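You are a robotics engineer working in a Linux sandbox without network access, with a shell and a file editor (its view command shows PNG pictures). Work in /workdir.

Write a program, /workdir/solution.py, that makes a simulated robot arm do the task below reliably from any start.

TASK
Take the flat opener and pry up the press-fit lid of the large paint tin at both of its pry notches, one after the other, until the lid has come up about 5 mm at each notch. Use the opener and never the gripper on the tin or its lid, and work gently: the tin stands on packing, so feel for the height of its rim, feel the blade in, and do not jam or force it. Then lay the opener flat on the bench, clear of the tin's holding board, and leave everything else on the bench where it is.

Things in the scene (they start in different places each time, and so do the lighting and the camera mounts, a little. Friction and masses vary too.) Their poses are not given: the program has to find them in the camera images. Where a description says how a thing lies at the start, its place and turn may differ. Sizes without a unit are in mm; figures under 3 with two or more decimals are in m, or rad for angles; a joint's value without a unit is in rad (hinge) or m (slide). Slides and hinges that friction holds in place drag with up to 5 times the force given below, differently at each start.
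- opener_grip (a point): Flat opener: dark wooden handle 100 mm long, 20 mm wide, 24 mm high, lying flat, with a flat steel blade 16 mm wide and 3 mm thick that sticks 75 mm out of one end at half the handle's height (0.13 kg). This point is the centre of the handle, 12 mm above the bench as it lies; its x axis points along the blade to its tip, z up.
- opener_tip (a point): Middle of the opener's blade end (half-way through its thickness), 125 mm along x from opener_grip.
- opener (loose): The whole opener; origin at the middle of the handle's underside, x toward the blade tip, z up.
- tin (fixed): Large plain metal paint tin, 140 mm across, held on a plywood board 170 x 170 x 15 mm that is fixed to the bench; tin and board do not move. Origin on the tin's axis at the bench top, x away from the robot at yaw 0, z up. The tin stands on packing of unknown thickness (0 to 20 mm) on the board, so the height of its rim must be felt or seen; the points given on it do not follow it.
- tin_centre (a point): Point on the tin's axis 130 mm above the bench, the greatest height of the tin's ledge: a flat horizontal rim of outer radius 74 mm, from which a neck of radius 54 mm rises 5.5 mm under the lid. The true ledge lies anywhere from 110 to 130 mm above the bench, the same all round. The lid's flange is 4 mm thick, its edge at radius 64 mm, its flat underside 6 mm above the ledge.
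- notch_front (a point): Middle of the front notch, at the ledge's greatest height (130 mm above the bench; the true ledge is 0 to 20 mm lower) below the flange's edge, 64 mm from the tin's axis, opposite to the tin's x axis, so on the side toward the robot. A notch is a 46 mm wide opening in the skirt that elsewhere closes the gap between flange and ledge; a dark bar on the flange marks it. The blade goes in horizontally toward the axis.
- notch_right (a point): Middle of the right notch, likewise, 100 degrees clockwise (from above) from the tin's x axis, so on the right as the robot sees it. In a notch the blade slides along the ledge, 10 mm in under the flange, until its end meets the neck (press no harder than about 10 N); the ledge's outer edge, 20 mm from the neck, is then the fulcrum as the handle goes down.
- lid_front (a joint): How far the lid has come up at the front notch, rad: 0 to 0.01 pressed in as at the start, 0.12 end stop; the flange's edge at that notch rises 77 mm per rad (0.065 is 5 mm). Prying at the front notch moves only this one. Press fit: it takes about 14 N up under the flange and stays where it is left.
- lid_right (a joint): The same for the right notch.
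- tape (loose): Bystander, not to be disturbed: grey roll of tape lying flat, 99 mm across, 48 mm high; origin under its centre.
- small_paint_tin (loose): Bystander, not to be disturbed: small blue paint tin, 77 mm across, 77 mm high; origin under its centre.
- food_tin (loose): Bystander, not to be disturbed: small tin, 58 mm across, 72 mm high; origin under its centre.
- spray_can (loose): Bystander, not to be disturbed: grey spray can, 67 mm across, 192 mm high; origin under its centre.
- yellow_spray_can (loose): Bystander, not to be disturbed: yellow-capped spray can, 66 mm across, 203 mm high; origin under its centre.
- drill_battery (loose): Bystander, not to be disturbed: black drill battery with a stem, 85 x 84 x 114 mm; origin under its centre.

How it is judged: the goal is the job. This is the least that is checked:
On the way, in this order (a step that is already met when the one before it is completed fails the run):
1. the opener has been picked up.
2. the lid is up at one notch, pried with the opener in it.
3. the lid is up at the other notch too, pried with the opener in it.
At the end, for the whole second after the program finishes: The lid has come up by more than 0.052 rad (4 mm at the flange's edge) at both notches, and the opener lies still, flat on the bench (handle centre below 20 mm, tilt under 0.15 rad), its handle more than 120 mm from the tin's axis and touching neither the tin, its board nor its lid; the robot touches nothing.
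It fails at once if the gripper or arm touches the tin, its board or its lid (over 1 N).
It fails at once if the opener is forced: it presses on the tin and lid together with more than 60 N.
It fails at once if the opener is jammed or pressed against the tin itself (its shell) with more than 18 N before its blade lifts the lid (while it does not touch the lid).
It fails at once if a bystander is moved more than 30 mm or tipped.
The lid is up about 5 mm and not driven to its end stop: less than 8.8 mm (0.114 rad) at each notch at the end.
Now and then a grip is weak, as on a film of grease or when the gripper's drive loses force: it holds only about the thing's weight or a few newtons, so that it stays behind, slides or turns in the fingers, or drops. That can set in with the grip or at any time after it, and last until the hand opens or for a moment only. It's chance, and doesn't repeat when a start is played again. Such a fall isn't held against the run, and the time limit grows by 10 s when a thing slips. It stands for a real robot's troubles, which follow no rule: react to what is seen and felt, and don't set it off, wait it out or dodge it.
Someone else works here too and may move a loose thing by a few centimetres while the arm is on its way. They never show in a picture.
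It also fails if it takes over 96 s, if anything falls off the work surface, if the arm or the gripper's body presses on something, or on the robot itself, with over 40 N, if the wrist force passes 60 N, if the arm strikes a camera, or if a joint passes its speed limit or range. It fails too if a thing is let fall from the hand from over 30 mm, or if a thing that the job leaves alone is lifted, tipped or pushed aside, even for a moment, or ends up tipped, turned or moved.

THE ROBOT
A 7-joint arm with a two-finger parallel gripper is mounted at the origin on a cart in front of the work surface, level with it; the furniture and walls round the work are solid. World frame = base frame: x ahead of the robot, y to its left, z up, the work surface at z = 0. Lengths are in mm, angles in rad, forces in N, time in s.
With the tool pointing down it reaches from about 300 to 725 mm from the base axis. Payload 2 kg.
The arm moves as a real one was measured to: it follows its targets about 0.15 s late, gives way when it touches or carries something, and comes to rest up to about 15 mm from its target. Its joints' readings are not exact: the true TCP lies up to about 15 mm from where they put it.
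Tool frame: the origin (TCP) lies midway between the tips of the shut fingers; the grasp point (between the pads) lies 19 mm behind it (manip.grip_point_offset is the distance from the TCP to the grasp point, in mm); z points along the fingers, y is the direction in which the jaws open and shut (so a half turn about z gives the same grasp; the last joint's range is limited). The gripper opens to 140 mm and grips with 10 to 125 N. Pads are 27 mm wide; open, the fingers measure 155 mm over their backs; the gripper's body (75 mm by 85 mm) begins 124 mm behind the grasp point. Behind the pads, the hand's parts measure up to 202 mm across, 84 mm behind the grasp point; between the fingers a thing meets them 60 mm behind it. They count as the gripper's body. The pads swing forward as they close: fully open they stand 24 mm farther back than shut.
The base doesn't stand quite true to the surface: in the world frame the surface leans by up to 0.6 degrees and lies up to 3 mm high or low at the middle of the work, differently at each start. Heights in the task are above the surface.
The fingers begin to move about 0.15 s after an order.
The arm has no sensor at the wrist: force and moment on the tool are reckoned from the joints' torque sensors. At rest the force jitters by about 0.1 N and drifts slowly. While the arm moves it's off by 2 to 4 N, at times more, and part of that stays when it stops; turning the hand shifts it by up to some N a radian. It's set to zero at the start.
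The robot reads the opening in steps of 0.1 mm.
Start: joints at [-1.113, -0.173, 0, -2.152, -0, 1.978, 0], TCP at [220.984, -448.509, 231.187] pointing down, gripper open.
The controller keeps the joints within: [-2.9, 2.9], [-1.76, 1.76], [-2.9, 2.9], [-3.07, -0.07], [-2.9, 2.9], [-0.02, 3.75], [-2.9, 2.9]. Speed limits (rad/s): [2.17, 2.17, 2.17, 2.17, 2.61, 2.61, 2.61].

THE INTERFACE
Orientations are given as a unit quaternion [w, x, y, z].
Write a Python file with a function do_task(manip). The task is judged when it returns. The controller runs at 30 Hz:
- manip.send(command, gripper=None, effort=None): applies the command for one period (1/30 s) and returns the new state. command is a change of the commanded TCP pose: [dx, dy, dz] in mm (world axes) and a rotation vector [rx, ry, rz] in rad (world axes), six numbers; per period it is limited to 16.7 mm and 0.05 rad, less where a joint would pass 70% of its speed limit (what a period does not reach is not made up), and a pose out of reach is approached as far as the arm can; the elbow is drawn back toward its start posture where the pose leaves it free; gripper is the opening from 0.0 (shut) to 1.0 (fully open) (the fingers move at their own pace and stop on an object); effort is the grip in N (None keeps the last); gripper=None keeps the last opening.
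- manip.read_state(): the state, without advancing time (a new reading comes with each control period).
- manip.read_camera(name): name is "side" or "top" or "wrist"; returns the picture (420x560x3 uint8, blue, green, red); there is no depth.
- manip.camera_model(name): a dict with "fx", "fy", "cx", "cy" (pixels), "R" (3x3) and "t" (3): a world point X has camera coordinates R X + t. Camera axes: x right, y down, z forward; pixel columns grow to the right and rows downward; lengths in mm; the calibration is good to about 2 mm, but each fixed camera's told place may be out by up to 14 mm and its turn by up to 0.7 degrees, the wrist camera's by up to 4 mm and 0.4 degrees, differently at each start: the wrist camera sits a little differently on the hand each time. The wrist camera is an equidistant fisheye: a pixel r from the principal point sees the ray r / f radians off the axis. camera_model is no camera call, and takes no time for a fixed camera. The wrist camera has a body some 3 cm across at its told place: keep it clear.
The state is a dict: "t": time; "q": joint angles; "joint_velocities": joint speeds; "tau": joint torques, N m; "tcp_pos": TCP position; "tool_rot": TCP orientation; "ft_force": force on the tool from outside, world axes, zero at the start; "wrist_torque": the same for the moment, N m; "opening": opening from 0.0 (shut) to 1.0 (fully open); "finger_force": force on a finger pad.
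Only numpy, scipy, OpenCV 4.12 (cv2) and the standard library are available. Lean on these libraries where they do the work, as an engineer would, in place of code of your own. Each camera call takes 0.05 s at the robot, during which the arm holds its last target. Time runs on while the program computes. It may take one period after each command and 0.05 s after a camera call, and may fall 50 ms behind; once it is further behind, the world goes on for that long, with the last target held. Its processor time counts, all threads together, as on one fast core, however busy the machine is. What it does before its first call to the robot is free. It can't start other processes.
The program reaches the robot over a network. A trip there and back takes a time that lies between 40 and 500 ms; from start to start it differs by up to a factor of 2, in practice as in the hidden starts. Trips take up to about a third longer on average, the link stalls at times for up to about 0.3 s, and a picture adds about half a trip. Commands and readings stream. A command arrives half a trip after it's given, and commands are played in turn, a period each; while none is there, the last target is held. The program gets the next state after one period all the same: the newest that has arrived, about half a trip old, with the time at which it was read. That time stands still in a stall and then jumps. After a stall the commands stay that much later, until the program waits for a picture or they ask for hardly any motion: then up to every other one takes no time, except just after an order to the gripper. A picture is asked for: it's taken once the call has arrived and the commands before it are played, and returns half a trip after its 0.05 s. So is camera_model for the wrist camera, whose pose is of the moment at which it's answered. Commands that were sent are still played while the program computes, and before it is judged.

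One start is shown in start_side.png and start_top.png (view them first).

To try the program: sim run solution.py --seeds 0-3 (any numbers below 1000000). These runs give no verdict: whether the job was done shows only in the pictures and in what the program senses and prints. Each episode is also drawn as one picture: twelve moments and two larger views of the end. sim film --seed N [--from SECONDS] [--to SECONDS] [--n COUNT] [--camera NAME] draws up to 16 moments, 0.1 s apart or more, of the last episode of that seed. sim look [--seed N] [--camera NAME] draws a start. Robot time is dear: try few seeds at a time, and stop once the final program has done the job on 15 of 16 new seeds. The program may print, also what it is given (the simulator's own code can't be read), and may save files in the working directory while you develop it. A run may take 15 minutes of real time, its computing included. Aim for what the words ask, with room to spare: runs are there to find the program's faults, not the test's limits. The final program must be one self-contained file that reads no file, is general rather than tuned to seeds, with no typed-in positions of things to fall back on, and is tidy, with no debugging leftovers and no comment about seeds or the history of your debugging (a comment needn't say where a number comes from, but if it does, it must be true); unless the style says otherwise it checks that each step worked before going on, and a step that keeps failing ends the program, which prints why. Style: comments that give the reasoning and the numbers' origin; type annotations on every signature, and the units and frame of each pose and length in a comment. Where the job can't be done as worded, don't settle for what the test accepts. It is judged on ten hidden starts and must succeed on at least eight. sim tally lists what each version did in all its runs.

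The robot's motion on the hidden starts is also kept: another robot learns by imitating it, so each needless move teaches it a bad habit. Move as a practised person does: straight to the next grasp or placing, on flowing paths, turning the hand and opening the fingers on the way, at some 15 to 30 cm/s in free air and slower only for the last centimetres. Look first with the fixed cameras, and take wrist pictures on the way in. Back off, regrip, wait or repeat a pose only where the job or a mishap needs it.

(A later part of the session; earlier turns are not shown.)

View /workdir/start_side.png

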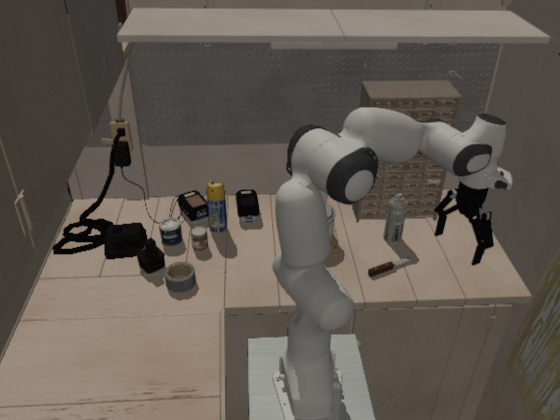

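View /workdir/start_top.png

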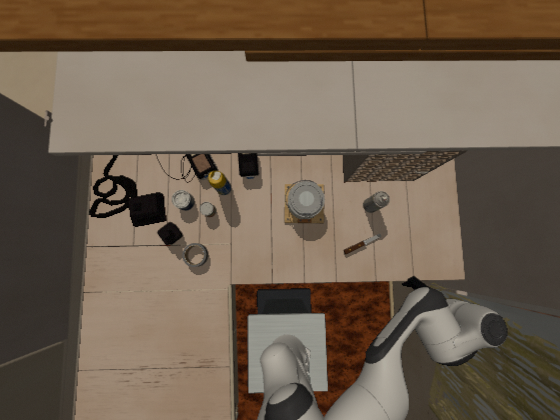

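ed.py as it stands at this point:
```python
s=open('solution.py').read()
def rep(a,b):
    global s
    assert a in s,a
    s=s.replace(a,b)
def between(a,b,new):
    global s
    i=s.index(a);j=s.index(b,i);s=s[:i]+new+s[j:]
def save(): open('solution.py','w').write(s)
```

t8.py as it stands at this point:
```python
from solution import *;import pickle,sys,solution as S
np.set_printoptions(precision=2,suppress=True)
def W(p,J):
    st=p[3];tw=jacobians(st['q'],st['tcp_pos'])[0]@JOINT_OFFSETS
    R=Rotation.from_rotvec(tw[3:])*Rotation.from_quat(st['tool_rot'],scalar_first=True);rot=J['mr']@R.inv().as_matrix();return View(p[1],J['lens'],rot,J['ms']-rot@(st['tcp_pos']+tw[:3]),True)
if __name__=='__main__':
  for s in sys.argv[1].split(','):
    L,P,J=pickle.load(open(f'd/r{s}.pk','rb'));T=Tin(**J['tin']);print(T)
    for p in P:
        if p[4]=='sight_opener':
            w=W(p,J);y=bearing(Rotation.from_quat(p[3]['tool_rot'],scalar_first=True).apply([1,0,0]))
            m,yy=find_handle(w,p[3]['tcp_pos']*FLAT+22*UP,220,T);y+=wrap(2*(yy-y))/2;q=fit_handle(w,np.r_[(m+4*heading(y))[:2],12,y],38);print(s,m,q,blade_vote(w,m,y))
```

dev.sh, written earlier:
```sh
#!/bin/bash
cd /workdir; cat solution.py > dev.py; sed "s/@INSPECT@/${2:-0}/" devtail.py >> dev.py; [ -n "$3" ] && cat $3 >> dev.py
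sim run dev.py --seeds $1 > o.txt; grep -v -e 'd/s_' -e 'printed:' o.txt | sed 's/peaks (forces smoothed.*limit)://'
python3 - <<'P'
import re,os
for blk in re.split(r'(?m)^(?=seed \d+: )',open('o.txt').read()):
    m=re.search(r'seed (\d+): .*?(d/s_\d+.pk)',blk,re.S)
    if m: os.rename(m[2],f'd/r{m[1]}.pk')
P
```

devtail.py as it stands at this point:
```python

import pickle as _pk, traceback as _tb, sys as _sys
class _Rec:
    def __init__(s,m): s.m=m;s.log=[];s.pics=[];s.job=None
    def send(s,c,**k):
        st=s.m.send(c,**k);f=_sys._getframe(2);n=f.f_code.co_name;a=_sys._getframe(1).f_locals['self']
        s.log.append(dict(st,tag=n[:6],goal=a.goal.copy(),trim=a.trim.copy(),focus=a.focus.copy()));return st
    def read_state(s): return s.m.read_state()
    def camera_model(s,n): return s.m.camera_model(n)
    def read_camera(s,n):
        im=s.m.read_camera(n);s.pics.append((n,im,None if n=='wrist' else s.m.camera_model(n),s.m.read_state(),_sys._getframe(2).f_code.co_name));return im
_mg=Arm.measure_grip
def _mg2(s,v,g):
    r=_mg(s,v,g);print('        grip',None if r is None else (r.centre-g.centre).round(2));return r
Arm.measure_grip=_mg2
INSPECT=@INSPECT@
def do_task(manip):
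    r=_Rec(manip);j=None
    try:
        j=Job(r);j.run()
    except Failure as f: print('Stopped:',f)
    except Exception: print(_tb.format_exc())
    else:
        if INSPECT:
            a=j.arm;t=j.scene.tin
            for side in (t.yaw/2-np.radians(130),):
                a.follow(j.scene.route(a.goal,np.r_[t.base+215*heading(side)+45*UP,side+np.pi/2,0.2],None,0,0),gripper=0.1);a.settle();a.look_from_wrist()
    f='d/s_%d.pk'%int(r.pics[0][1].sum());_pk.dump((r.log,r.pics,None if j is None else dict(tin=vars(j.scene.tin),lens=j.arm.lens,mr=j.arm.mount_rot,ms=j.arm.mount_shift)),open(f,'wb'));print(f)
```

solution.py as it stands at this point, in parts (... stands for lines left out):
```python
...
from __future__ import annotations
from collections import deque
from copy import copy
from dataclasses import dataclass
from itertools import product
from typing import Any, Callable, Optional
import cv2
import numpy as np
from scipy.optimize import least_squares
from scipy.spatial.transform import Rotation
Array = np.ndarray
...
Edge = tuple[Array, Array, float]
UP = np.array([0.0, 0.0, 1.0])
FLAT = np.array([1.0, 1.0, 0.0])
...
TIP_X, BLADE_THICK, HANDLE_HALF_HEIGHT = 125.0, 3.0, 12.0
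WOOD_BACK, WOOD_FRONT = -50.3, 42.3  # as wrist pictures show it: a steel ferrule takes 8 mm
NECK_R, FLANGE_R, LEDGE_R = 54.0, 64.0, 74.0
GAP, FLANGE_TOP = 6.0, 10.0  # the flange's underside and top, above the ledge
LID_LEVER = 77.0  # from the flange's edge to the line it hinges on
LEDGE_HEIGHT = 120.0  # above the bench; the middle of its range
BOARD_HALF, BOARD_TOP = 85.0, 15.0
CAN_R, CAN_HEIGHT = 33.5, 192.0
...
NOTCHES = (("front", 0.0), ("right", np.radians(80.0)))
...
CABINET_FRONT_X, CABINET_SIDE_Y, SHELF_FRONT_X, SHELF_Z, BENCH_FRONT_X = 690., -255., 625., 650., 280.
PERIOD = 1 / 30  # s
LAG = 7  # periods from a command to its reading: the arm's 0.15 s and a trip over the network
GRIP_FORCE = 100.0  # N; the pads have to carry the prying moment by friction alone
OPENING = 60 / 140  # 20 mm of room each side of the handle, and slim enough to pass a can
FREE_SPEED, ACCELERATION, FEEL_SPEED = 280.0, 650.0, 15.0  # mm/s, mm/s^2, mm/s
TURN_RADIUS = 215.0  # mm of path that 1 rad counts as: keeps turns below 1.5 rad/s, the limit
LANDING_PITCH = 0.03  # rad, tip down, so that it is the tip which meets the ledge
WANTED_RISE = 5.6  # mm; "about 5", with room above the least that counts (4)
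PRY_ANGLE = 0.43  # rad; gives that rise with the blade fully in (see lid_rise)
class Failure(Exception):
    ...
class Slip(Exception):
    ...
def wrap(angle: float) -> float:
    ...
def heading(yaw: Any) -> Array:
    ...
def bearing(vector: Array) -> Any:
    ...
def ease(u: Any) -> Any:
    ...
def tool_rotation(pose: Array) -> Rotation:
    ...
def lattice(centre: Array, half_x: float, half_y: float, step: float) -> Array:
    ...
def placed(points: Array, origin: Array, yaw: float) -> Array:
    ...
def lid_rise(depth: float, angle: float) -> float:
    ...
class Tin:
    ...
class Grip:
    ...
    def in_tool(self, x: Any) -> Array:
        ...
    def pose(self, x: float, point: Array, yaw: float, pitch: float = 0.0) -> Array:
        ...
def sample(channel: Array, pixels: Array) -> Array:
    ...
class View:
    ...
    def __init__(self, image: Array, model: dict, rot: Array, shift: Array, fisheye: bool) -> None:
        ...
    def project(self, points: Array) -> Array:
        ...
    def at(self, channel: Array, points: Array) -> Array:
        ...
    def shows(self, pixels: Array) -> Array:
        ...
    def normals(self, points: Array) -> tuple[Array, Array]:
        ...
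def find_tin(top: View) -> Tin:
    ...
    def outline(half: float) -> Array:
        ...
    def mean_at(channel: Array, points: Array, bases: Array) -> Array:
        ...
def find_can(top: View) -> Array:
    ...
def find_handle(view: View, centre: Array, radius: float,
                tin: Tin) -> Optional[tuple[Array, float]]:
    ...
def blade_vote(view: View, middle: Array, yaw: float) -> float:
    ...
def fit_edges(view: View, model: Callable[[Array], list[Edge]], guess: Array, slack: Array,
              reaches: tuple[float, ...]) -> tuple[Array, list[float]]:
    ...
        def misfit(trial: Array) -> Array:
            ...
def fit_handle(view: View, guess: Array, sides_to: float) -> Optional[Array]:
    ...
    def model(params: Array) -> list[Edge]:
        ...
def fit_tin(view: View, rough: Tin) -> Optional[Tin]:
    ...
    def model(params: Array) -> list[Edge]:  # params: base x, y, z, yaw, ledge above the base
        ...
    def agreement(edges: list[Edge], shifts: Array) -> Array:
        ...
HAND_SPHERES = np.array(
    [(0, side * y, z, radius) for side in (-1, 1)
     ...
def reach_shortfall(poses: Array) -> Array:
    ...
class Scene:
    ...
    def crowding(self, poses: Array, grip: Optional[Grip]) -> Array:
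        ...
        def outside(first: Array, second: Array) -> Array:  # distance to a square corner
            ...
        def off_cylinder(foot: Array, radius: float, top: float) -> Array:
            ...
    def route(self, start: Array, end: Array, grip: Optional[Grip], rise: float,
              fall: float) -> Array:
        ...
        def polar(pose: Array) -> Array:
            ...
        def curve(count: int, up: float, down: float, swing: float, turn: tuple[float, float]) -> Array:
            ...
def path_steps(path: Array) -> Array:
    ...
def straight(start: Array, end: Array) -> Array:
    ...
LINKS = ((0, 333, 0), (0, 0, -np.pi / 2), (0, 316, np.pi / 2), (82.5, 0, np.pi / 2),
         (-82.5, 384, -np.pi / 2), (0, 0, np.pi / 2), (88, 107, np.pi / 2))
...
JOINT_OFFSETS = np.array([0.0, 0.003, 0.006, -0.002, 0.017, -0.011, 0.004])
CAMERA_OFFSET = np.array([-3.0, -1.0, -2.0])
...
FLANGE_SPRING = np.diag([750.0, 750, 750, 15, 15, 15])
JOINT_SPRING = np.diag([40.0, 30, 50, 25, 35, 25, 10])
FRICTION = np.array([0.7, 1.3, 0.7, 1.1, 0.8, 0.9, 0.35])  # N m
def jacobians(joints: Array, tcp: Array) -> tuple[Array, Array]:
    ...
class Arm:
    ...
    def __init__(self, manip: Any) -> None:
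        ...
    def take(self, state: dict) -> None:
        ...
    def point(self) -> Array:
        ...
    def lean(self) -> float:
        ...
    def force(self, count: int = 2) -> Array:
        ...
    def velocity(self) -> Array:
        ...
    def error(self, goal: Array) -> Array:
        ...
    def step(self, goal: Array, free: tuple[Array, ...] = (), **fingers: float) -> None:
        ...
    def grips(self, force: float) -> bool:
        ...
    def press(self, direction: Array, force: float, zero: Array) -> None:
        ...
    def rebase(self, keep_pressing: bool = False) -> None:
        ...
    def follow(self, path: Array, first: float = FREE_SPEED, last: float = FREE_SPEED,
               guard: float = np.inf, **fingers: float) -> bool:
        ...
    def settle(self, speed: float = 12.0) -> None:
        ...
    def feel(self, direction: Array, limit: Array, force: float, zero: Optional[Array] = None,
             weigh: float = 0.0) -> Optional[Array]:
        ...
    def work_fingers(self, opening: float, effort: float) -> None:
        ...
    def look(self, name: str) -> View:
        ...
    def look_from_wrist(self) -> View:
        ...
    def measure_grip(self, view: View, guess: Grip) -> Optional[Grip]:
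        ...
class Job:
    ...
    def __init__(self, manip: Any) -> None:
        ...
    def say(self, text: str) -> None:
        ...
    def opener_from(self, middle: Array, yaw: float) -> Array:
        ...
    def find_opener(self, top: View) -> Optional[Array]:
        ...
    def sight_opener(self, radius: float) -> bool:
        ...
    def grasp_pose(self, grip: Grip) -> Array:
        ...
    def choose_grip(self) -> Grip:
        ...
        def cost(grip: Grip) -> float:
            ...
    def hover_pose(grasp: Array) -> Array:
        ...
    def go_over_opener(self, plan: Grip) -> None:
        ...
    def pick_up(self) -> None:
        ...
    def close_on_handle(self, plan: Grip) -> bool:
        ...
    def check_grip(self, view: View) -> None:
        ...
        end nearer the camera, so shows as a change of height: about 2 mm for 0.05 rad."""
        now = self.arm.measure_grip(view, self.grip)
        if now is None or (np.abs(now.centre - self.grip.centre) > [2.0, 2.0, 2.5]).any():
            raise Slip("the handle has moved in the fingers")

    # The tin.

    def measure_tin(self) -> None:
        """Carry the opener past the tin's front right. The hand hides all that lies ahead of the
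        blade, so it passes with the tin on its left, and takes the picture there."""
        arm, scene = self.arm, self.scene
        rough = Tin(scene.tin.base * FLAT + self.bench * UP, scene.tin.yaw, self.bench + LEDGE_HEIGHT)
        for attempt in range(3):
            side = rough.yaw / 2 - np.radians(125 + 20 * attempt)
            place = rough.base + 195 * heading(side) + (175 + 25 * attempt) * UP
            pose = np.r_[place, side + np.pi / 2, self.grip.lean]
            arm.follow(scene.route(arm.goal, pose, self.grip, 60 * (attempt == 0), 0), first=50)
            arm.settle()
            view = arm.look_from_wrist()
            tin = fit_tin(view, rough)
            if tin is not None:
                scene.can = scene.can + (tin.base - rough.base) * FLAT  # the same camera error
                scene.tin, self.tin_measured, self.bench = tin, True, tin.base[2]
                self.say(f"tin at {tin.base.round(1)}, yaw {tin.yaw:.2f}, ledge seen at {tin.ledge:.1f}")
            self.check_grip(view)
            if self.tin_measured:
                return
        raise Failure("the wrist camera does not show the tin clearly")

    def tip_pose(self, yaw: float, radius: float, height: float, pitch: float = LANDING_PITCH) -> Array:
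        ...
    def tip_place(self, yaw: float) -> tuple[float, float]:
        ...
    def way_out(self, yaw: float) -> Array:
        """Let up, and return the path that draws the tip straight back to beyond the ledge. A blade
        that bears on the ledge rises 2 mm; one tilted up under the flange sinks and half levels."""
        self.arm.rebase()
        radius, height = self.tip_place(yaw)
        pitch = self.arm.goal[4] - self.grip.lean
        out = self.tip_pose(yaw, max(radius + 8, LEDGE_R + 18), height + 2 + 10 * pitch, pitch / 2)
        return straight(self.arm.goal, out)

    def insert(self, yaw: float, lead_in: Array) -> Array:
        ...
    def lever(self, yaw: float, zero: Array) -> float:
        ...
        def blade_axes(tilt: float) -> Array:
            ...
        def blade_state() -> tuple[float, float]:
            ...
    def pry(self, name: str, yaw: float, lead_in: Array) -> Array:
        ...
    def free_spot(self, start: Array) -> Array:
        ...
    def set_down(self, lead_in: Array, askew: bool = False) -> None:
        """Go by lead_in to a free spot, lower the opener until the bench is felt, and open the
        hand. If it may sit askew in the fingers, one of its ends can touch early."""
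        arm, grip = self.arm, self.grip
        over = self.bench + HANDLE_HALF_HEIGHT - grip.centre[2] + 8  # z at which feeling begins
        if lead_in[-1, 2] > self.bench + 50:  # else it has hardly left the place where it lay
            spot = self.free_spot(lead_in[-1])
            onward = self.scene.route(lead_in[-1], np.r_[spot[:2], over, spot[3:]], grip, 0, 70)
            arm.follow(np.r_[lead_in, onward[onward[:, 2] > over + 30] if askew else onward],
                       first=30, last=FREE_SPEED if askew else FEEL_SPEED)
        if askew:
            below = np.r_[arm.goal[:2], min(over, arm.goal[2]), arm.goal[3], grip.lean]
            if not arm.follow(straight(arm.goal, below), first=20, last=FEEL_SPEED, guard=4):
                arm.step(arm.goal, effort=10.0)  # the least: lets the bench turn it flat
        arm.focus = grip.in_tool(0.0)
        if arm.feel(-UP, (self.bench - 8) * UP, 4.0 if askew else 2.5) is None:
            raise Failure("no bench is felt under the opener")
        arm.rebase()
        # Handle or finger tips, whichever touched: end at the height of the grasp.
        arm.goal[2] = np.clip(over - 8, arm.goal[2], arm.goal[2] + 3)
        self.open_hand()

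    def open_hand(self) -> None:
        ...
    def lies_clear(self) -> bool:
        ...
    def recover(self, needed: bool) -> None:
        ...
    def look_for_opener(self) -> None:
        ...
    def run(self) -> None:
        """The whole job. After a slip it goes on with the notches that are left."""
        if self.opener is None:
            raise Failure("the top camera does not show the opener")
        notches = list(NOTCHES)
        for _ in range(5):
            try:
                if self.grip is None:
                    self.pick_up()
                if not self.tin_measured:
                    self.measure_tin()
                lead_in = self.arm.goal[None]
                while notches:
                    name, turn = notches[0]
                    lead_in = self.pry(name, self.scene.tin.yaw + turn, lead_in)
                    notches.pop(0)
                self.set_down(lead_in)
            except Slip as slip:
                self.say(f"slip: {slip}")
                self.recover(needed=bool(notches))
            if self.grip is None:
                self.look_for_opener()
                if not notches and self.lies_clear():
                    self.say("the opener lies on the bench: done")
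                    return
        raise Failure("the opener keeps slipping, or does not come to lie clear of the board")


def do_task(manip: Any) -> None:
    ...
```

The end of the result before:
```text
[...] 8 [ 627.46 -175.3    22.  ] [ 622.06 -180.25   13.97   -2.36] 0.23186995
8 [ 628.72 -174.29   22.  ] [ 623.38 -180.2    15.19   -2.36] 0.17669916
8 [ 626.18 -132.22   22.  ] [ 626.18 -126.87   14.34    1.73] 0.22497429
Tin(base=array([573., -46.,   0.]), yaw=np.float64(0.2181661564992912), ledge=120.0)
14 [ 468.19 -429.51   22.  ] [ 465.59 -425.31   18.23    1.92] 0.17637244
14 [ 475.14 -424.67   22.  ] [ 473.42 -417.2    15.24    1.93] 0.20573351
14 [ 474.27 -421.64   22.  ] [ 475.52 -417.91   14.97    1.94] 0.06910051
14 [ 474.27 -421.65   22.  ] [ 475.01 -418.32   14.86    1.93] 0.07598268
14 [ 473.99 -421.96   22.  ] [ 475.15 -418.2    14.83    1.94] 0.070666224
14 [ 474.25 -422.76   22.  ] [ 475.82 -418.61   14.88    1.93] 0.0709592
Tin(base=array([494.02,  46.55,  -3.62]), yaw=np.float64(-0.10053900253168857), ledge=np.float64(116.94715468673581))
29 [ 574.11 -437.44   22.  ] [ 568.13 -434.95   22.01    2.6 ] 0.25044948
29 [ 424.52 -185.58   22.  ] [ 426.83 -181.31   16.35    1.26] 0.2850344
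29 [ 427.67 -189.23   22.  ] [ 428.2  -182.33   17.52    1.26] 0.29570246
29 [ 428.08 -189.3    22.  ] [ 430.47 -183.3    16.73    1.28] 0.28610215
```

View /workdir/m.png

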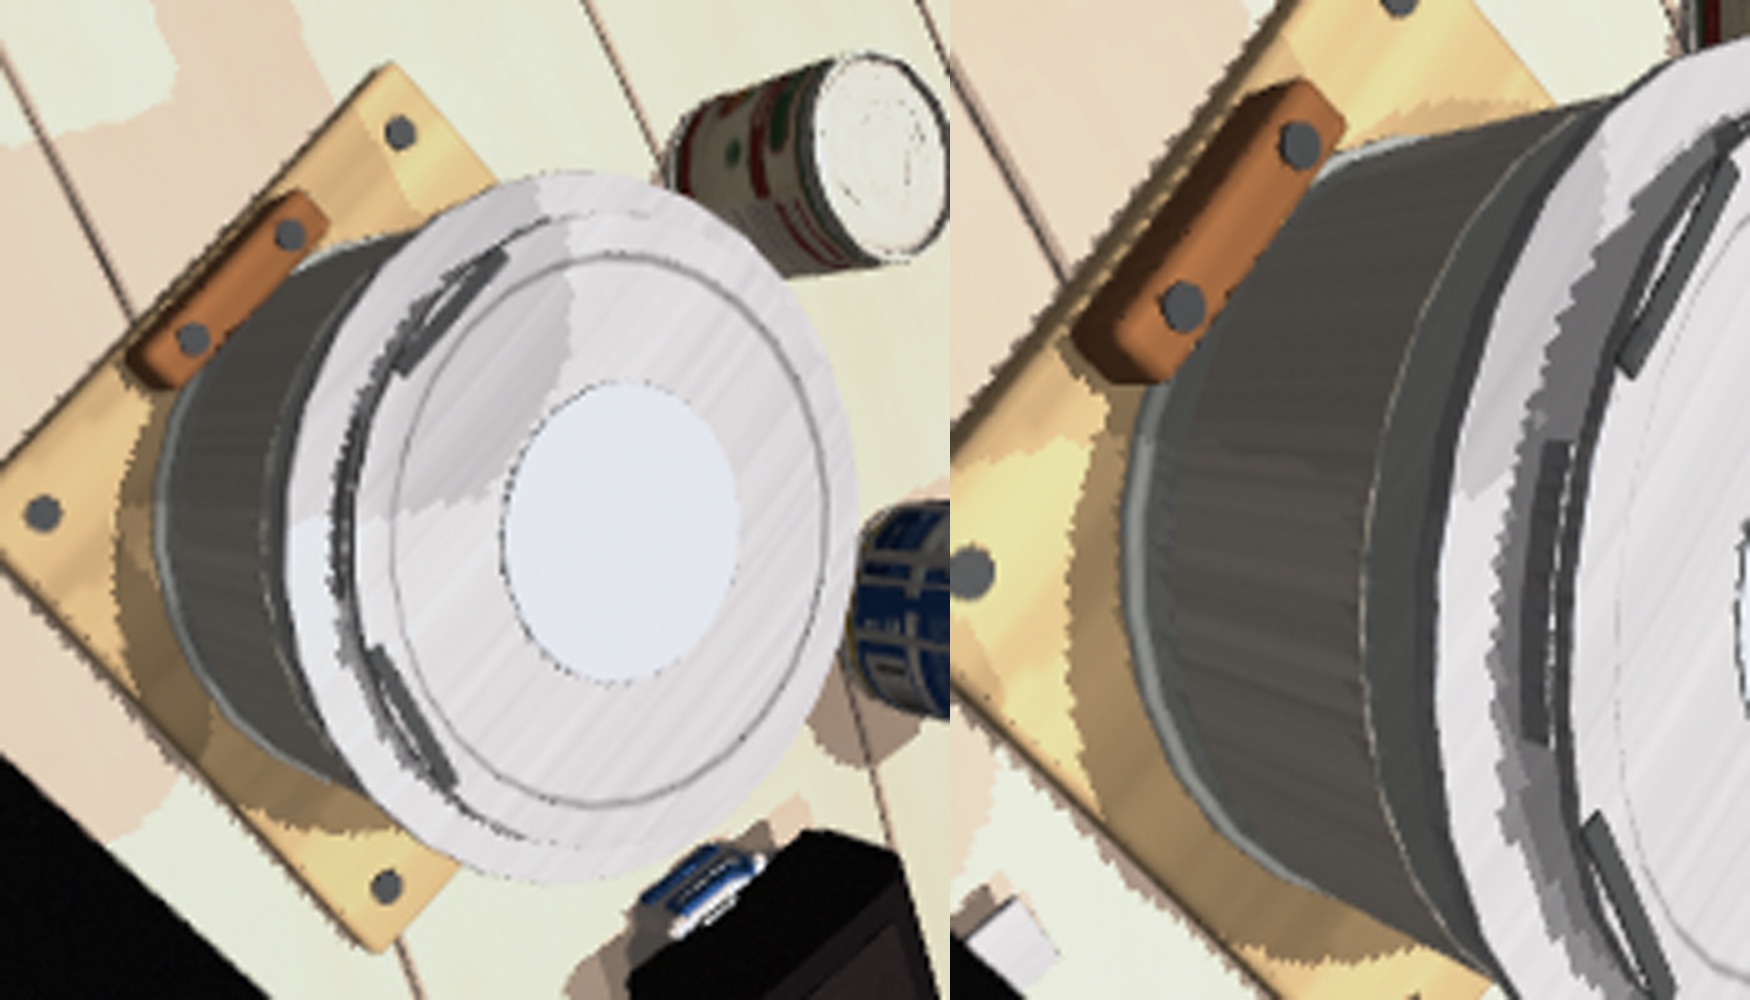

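```bash
cd /workdir; python3 - <<'E'
from ed import *
rep("scene.tin, self.tin_measured, self.bench = tin, True, tin.base[2]","scene.tin, self.tin_measured = tin, True")
rep("""        arm.rebase()
        # Handle or finger tips""","""        arm.rebase()
        if not askew:
            self.bench = arm.point()[2] - HANDLE_HALF_HEIGHT
        # Handle or finger tips""")
rep("arm.goal[2] = np.clip(over - 8, arm.goal[2], arm.goal[2] + 3)","arm.goal[2] += np.clip(self.bench + HANDLE_HALF_HEIGHT - arm.point()[2], 0, 3)")
save()
E
sed -i 's/t.base+215\*heading(side)+45\*UP,side+np.pi\/2,0.2/t.base+175*heading(side)+125*UP,side+np.pi\/2-.1,0.2/; s/t.yaw\/2-np.radians(130)/t.yaw-np.radians(140)/' devtail.py
cat > gt.py <<'E'
from t8 import *
def lid(w,T,h0):
    tw=bearing(w.eye-T.base);near=heading(tw+np.linspace(-1.3,1.3,40));far=heading(tw+np.linspace(1.4,2*np.pi-1.4,40));c=heading(np.linspace(0,2*np.pi,40))
    ring=lambda p:[(p+73.8*near,w.light,.15),(p+73.8*far,-w.warm,.1)]
    r,sh=fit_edges(w,ring,np.r_[T.base[:2],T.ledge],np.array([3,3,2.]),(4,2.5,1.5))
    N=-64*np.array([heading(T.yaw),heading(T.yaw+np.radians(80))])[:,:2]
    def m(p):
        a=np.linalg.solve(np.c_[np.r_[N,[[0,0]]],np.ones(3)],p);f=lambda q:r+q+np.outer(q[:,:2]@a[:2]+a[2],UP)
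        return [(f(63.8*near+10*UP),w.light,.15),(f(29.6*c+9.5*UP),w.light,.05)]
    p,s2=fit_edges(w,m,np.array([h0,h0,h0*.5]),np.array([5,5,5.]),(3,2,1.5));return p,np.array(sh+s2),m(p)+ring(r)
o=[]
for s in sys.argv[1].split(','):
    L,P,J=pickle.load(open(f'd/r{s}.pk','rb'));T=Tin(**J['tin']);out=''
    for tag,h in (('measure_tin',.3),('do_task',5.5)):
        p=[p for p in P if p[4]==tag]
        if not p:continue
        w=W(p[-1],J);a,b,E=lid(w,T,h);out+=f' {tag} {a} {b}'
        if h>1:
            im=cv2.resize(p[-1][1][100:340,350:560],None,fx=2.4,fy=2.4,interpolation=cv2.INTER_CUBIC)
            for pt in w.project(np.vstack([e[0] for e in E])): cv2.circle(im,tuple((((pt-[350,100])*2.4+.7)*16).astype(int)),14,(0,0,255),-1,cv2.LINE_AA,4)
            o.append(im)
    tags=[l['tag'] for l in L];fl=[]
    for i in range(1,len(L)):
        if tags[i-1]=='lever' and tags[i]!='lever':
            k=i-1
            while tags[k]=='lever':k-=1
            k0=k
            while tags[k0]=='feel':k0-=1
            z=L[k0+3:k0+25];F0=np.mean([l['ft_force'] for l in z],0);M0=np.mean([l['wrist_torque'] for l in z],0);v=[]
            for l in L[i-18:i]:
                R=Rotation.from_quat(l['tool_rot'],scalar_first=True);d=R.apply([0,0,-244]-l['focus'])/1000;F=l['ft_force']-F0;h=heading(l['goal'][3])
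                v.append((l['wrist_torque']-M0+np.cross(d+.018*h+.008*UP,F))@np.cross(UP,h)/.018)
            fl.append((round(np.mean(v)),round(max(np.linalg.norm(l['ft_force']-F0) for l in L[k0:i+25]),1)))
    print(s,out,'lidN,maxF',np.array(fl).tolist())
while len(o)%4:o.append(o[0]*0)
if o:cv2.imwrite('m.png',np.vstack([np.hstack(o[i:i+4]) for i in range(0,len(o),4)]))
E
./dev.sh 1,2,3,19 1; python3 gt.py 1,2,3,19
```

View /workdir/m.png

```text
seed 1: ran (37.12 s, 0.25 s of it while the program computed)
   {'wrist_N': 9.62, 'joint_speed': 0.48}
            grip [-3.9  -2.12 -4.84]
      4.6 s  opener grasped, hand leaning 0.05 rad
      7.2 s  tin at [6.228e+02 4.220e+01 1.000e-01], yaw -0.28, ledge seen at 123.6
            grip [ 2.86 -0.55 -7.21]
      7.2 s  slip: the handle has moved in the fingers
            grip [  2.6   -0.53 -10.66]
     11.4 s  the handle is not where it should be
            grip [ 1.7  -0.47  1.48]
     14.8 s  opener grasped, hand leaning 0.21 rad
     19.6 s  ledge felt +0.8 mm and neck +1.4 mm from where they were expected, after a slide of 12.7 mm
            grip [-0.09  0.04 -0.18]
     21.8 s  front notch: lid up 5.4 mm
     27.0 s  ledge felt -0.2 mm and neck +0.8 mm from where they were expected, after a slide of 14.1 mm
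            grip [-0.03  0.01 -0.36]
     29.2 s  right notch: lid up 5.4 mm
     32.9 s  the opener lies on the bench: done
seed 2: ran (31.8 s, 0.27 s of it while the program computed)
   {'wrist_N': 7.5, 'joint_speed': 0.53}; upsets: ['opener was moved 19 mm at 2.4 s']
            grip [ 1.16  1.   -2.69]
      5.4 s  opener grasped, hand leaning 0.22 rad
      8.8 s  tin at [542.  -62.9   8.7], yaw -0.56, ledge seen at 116.3
            grip [-0.21 -0.08  0.12]
     13.1 s  ledge felt -0.7 mm and neck -0.1 mm from where they were expected, after a slide of 14.6 mm
            grip [-0.31 -0.18 -0.26]
     15.3 s  front notch: lid up 5.5 mm
     20.8 s  ledge felt -0.6 mm and neck -1.0 mm from where they were expected, after a slide of 16.1 mm
            grip [-0.15  0.09  0.82]
     23.2 s  right notch: lid up 6.0 mm
     27.4 s  the opener lies on the bench: done
seed 3: ran (32.23 s, 0.28 s of it while the program computed)
   {'wrist_N': 7.67, 'joint_speed': 0.44}; upsets: ['opener was moved 25 mm at 1.7 s']
            grip [-0.9   0.08 -1.68]
      5.6 s  the grip is weak
            grip [-0.28  0.07 -1.58]
      6.8 s  opener grasped, hand leaning 0.23 rad
      9.8 s  tin at [5.855e+02 7.430e+01 1.000e-01], yaw 0.47, ledge seen at 125.9
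            grip [-0.15  0.04  0.23]
     14.6 s  ledge felt -0.6 mm and neck +0.9 mm from where they were expected, after a slide of 13.3 mm
            grip [-0.01  0.07  0.23]
     16.8 s  front notch: lid up 5.4 mm
     22.0 s  ledge felt +1.5 mm and neck +3.7 mm from where they were expected, after a slide of 11.3 mm
            grip [-0.08 -0.01 -0.54]
     24.2 s  right notch: lid up 5.3 mm
     28.0 s  the opener lies on the bench: done
seed 19: ran (63.57 s, 0.47 s of it while the program computed)
   {'wrist_N': 8.06, 'joint_speed': 0.48}
            grip [ 1.52 -1.67  0.52]
      4.9 s  opener grasped, hand leaning 0.22 rad
      6.9 s  tin at [624.   -3.2   7.1], yaw -0.68, ledge seen at 118.3
            grip [ 0.07 -0.13  0.18]
     11.6 s  ledge felt -1.6 mm and neck +0.1 mm from where they were expected, after a slide of 14.0 mm
            grip [ 0.01 -0.15  0.04]
     13.8 s  front notch: lid up 5.4 mm
     19.2 s  ledge felt -0.3 mm and neck +1.6 mm from where they were expected, after a slide of 13.1 mm
            grip None
     21.4 s  slip: the handle has moved in the fingers
            grip [-0.02 -0.04  0.17]
     25.7 s  opener grasped, hand leaning 0.22 rad
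     30.1 s  ledge felt +0.1 mm and neck +1.4 mm from where they were expected, after a slide of 13.6 mm
            grip [-0.97  0.07  3.71]
     32.3 s  slip: the handle has moved in the fingers
            grip [ 0.82 -0.07  0.49]
     36.6 s  opener grasped, hand leaning 0.22 rad
     37.6 s  slip: the fingers hold 18.6 mm with 30 N
            grip [ 1.61 -0.   -4.77]
     40.9 s  opener grasped, hand leaning 0.21 rad
     45.2 s  ledge felt -0.3 mm and neck +1.6 mm from where they were expected, after a slide of 13.3 mm
            grip [-1.62  0.68  6.27]
     47.4 s  slip: the handle has moved in the fingers
            grip [ 0.94 -0.14  0.69]
     51.6 s  opener grasped, hand leaning 0.21 rad
     55.9 s  ledge felt +0.8 mm and neck +1.5 mm from where they were expected, after a slide of 13.7 mm
     57.6 s  slip: the opener gives way in the fingers
            grip [0.65 0.02 0.1 ]
     62.1 s  opener grasped, hand leaning 0.21 rad
    Stopped: the opener keeps slipping, or does not come to lie clear of the board
seed 1 drawn, picture: /workdir/pics/film_36_1.png
seed 2 drawn, picture: /workdir/pics/film_36_2.png
seed 3 drawn, picture: /workdir/pics/film_36_3.png
seed 19 drawn, picture: /workdir/pics/film_36_19.png
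4 run
1  measure_tin [-0.35  1.47  0.35] [0.78 0.97 0.8  0.97] do_task [4.28 4.15 2.42] [0.82 0.97 0.9  1.  ] lidN,maxF [[98.0, 10.7], [78.0, 7.2]]
2  measure_tin [ 0.6  -0.18  0.38] [0.93 0.95 0.82 1.  ] do_task [4.29 3.72 2.55] [0.88 1.   0.8  0.97] lidN,maxF [[69.0, 8.9], [52.0, 8.1]]
3  measure_tin [-1.31  0.55 -0.1 ] [0.8 1.  0.9 1. ] do_task [2.52 3.44 1.8 ] [0.82 0.93 0.85 0.97] lidN,maxF [[90.0, 9.9], [80.0, 6.9]]
19  measure_tin [ 0.59 -0.21  0.31] [0.7  0.95 0.75 1.  ] lidN,maxF [[110.0, 10.9], [88.0, 8.7], [65.0, 9.6], [55.0, 7.1], [70.0, 9.4]]
```

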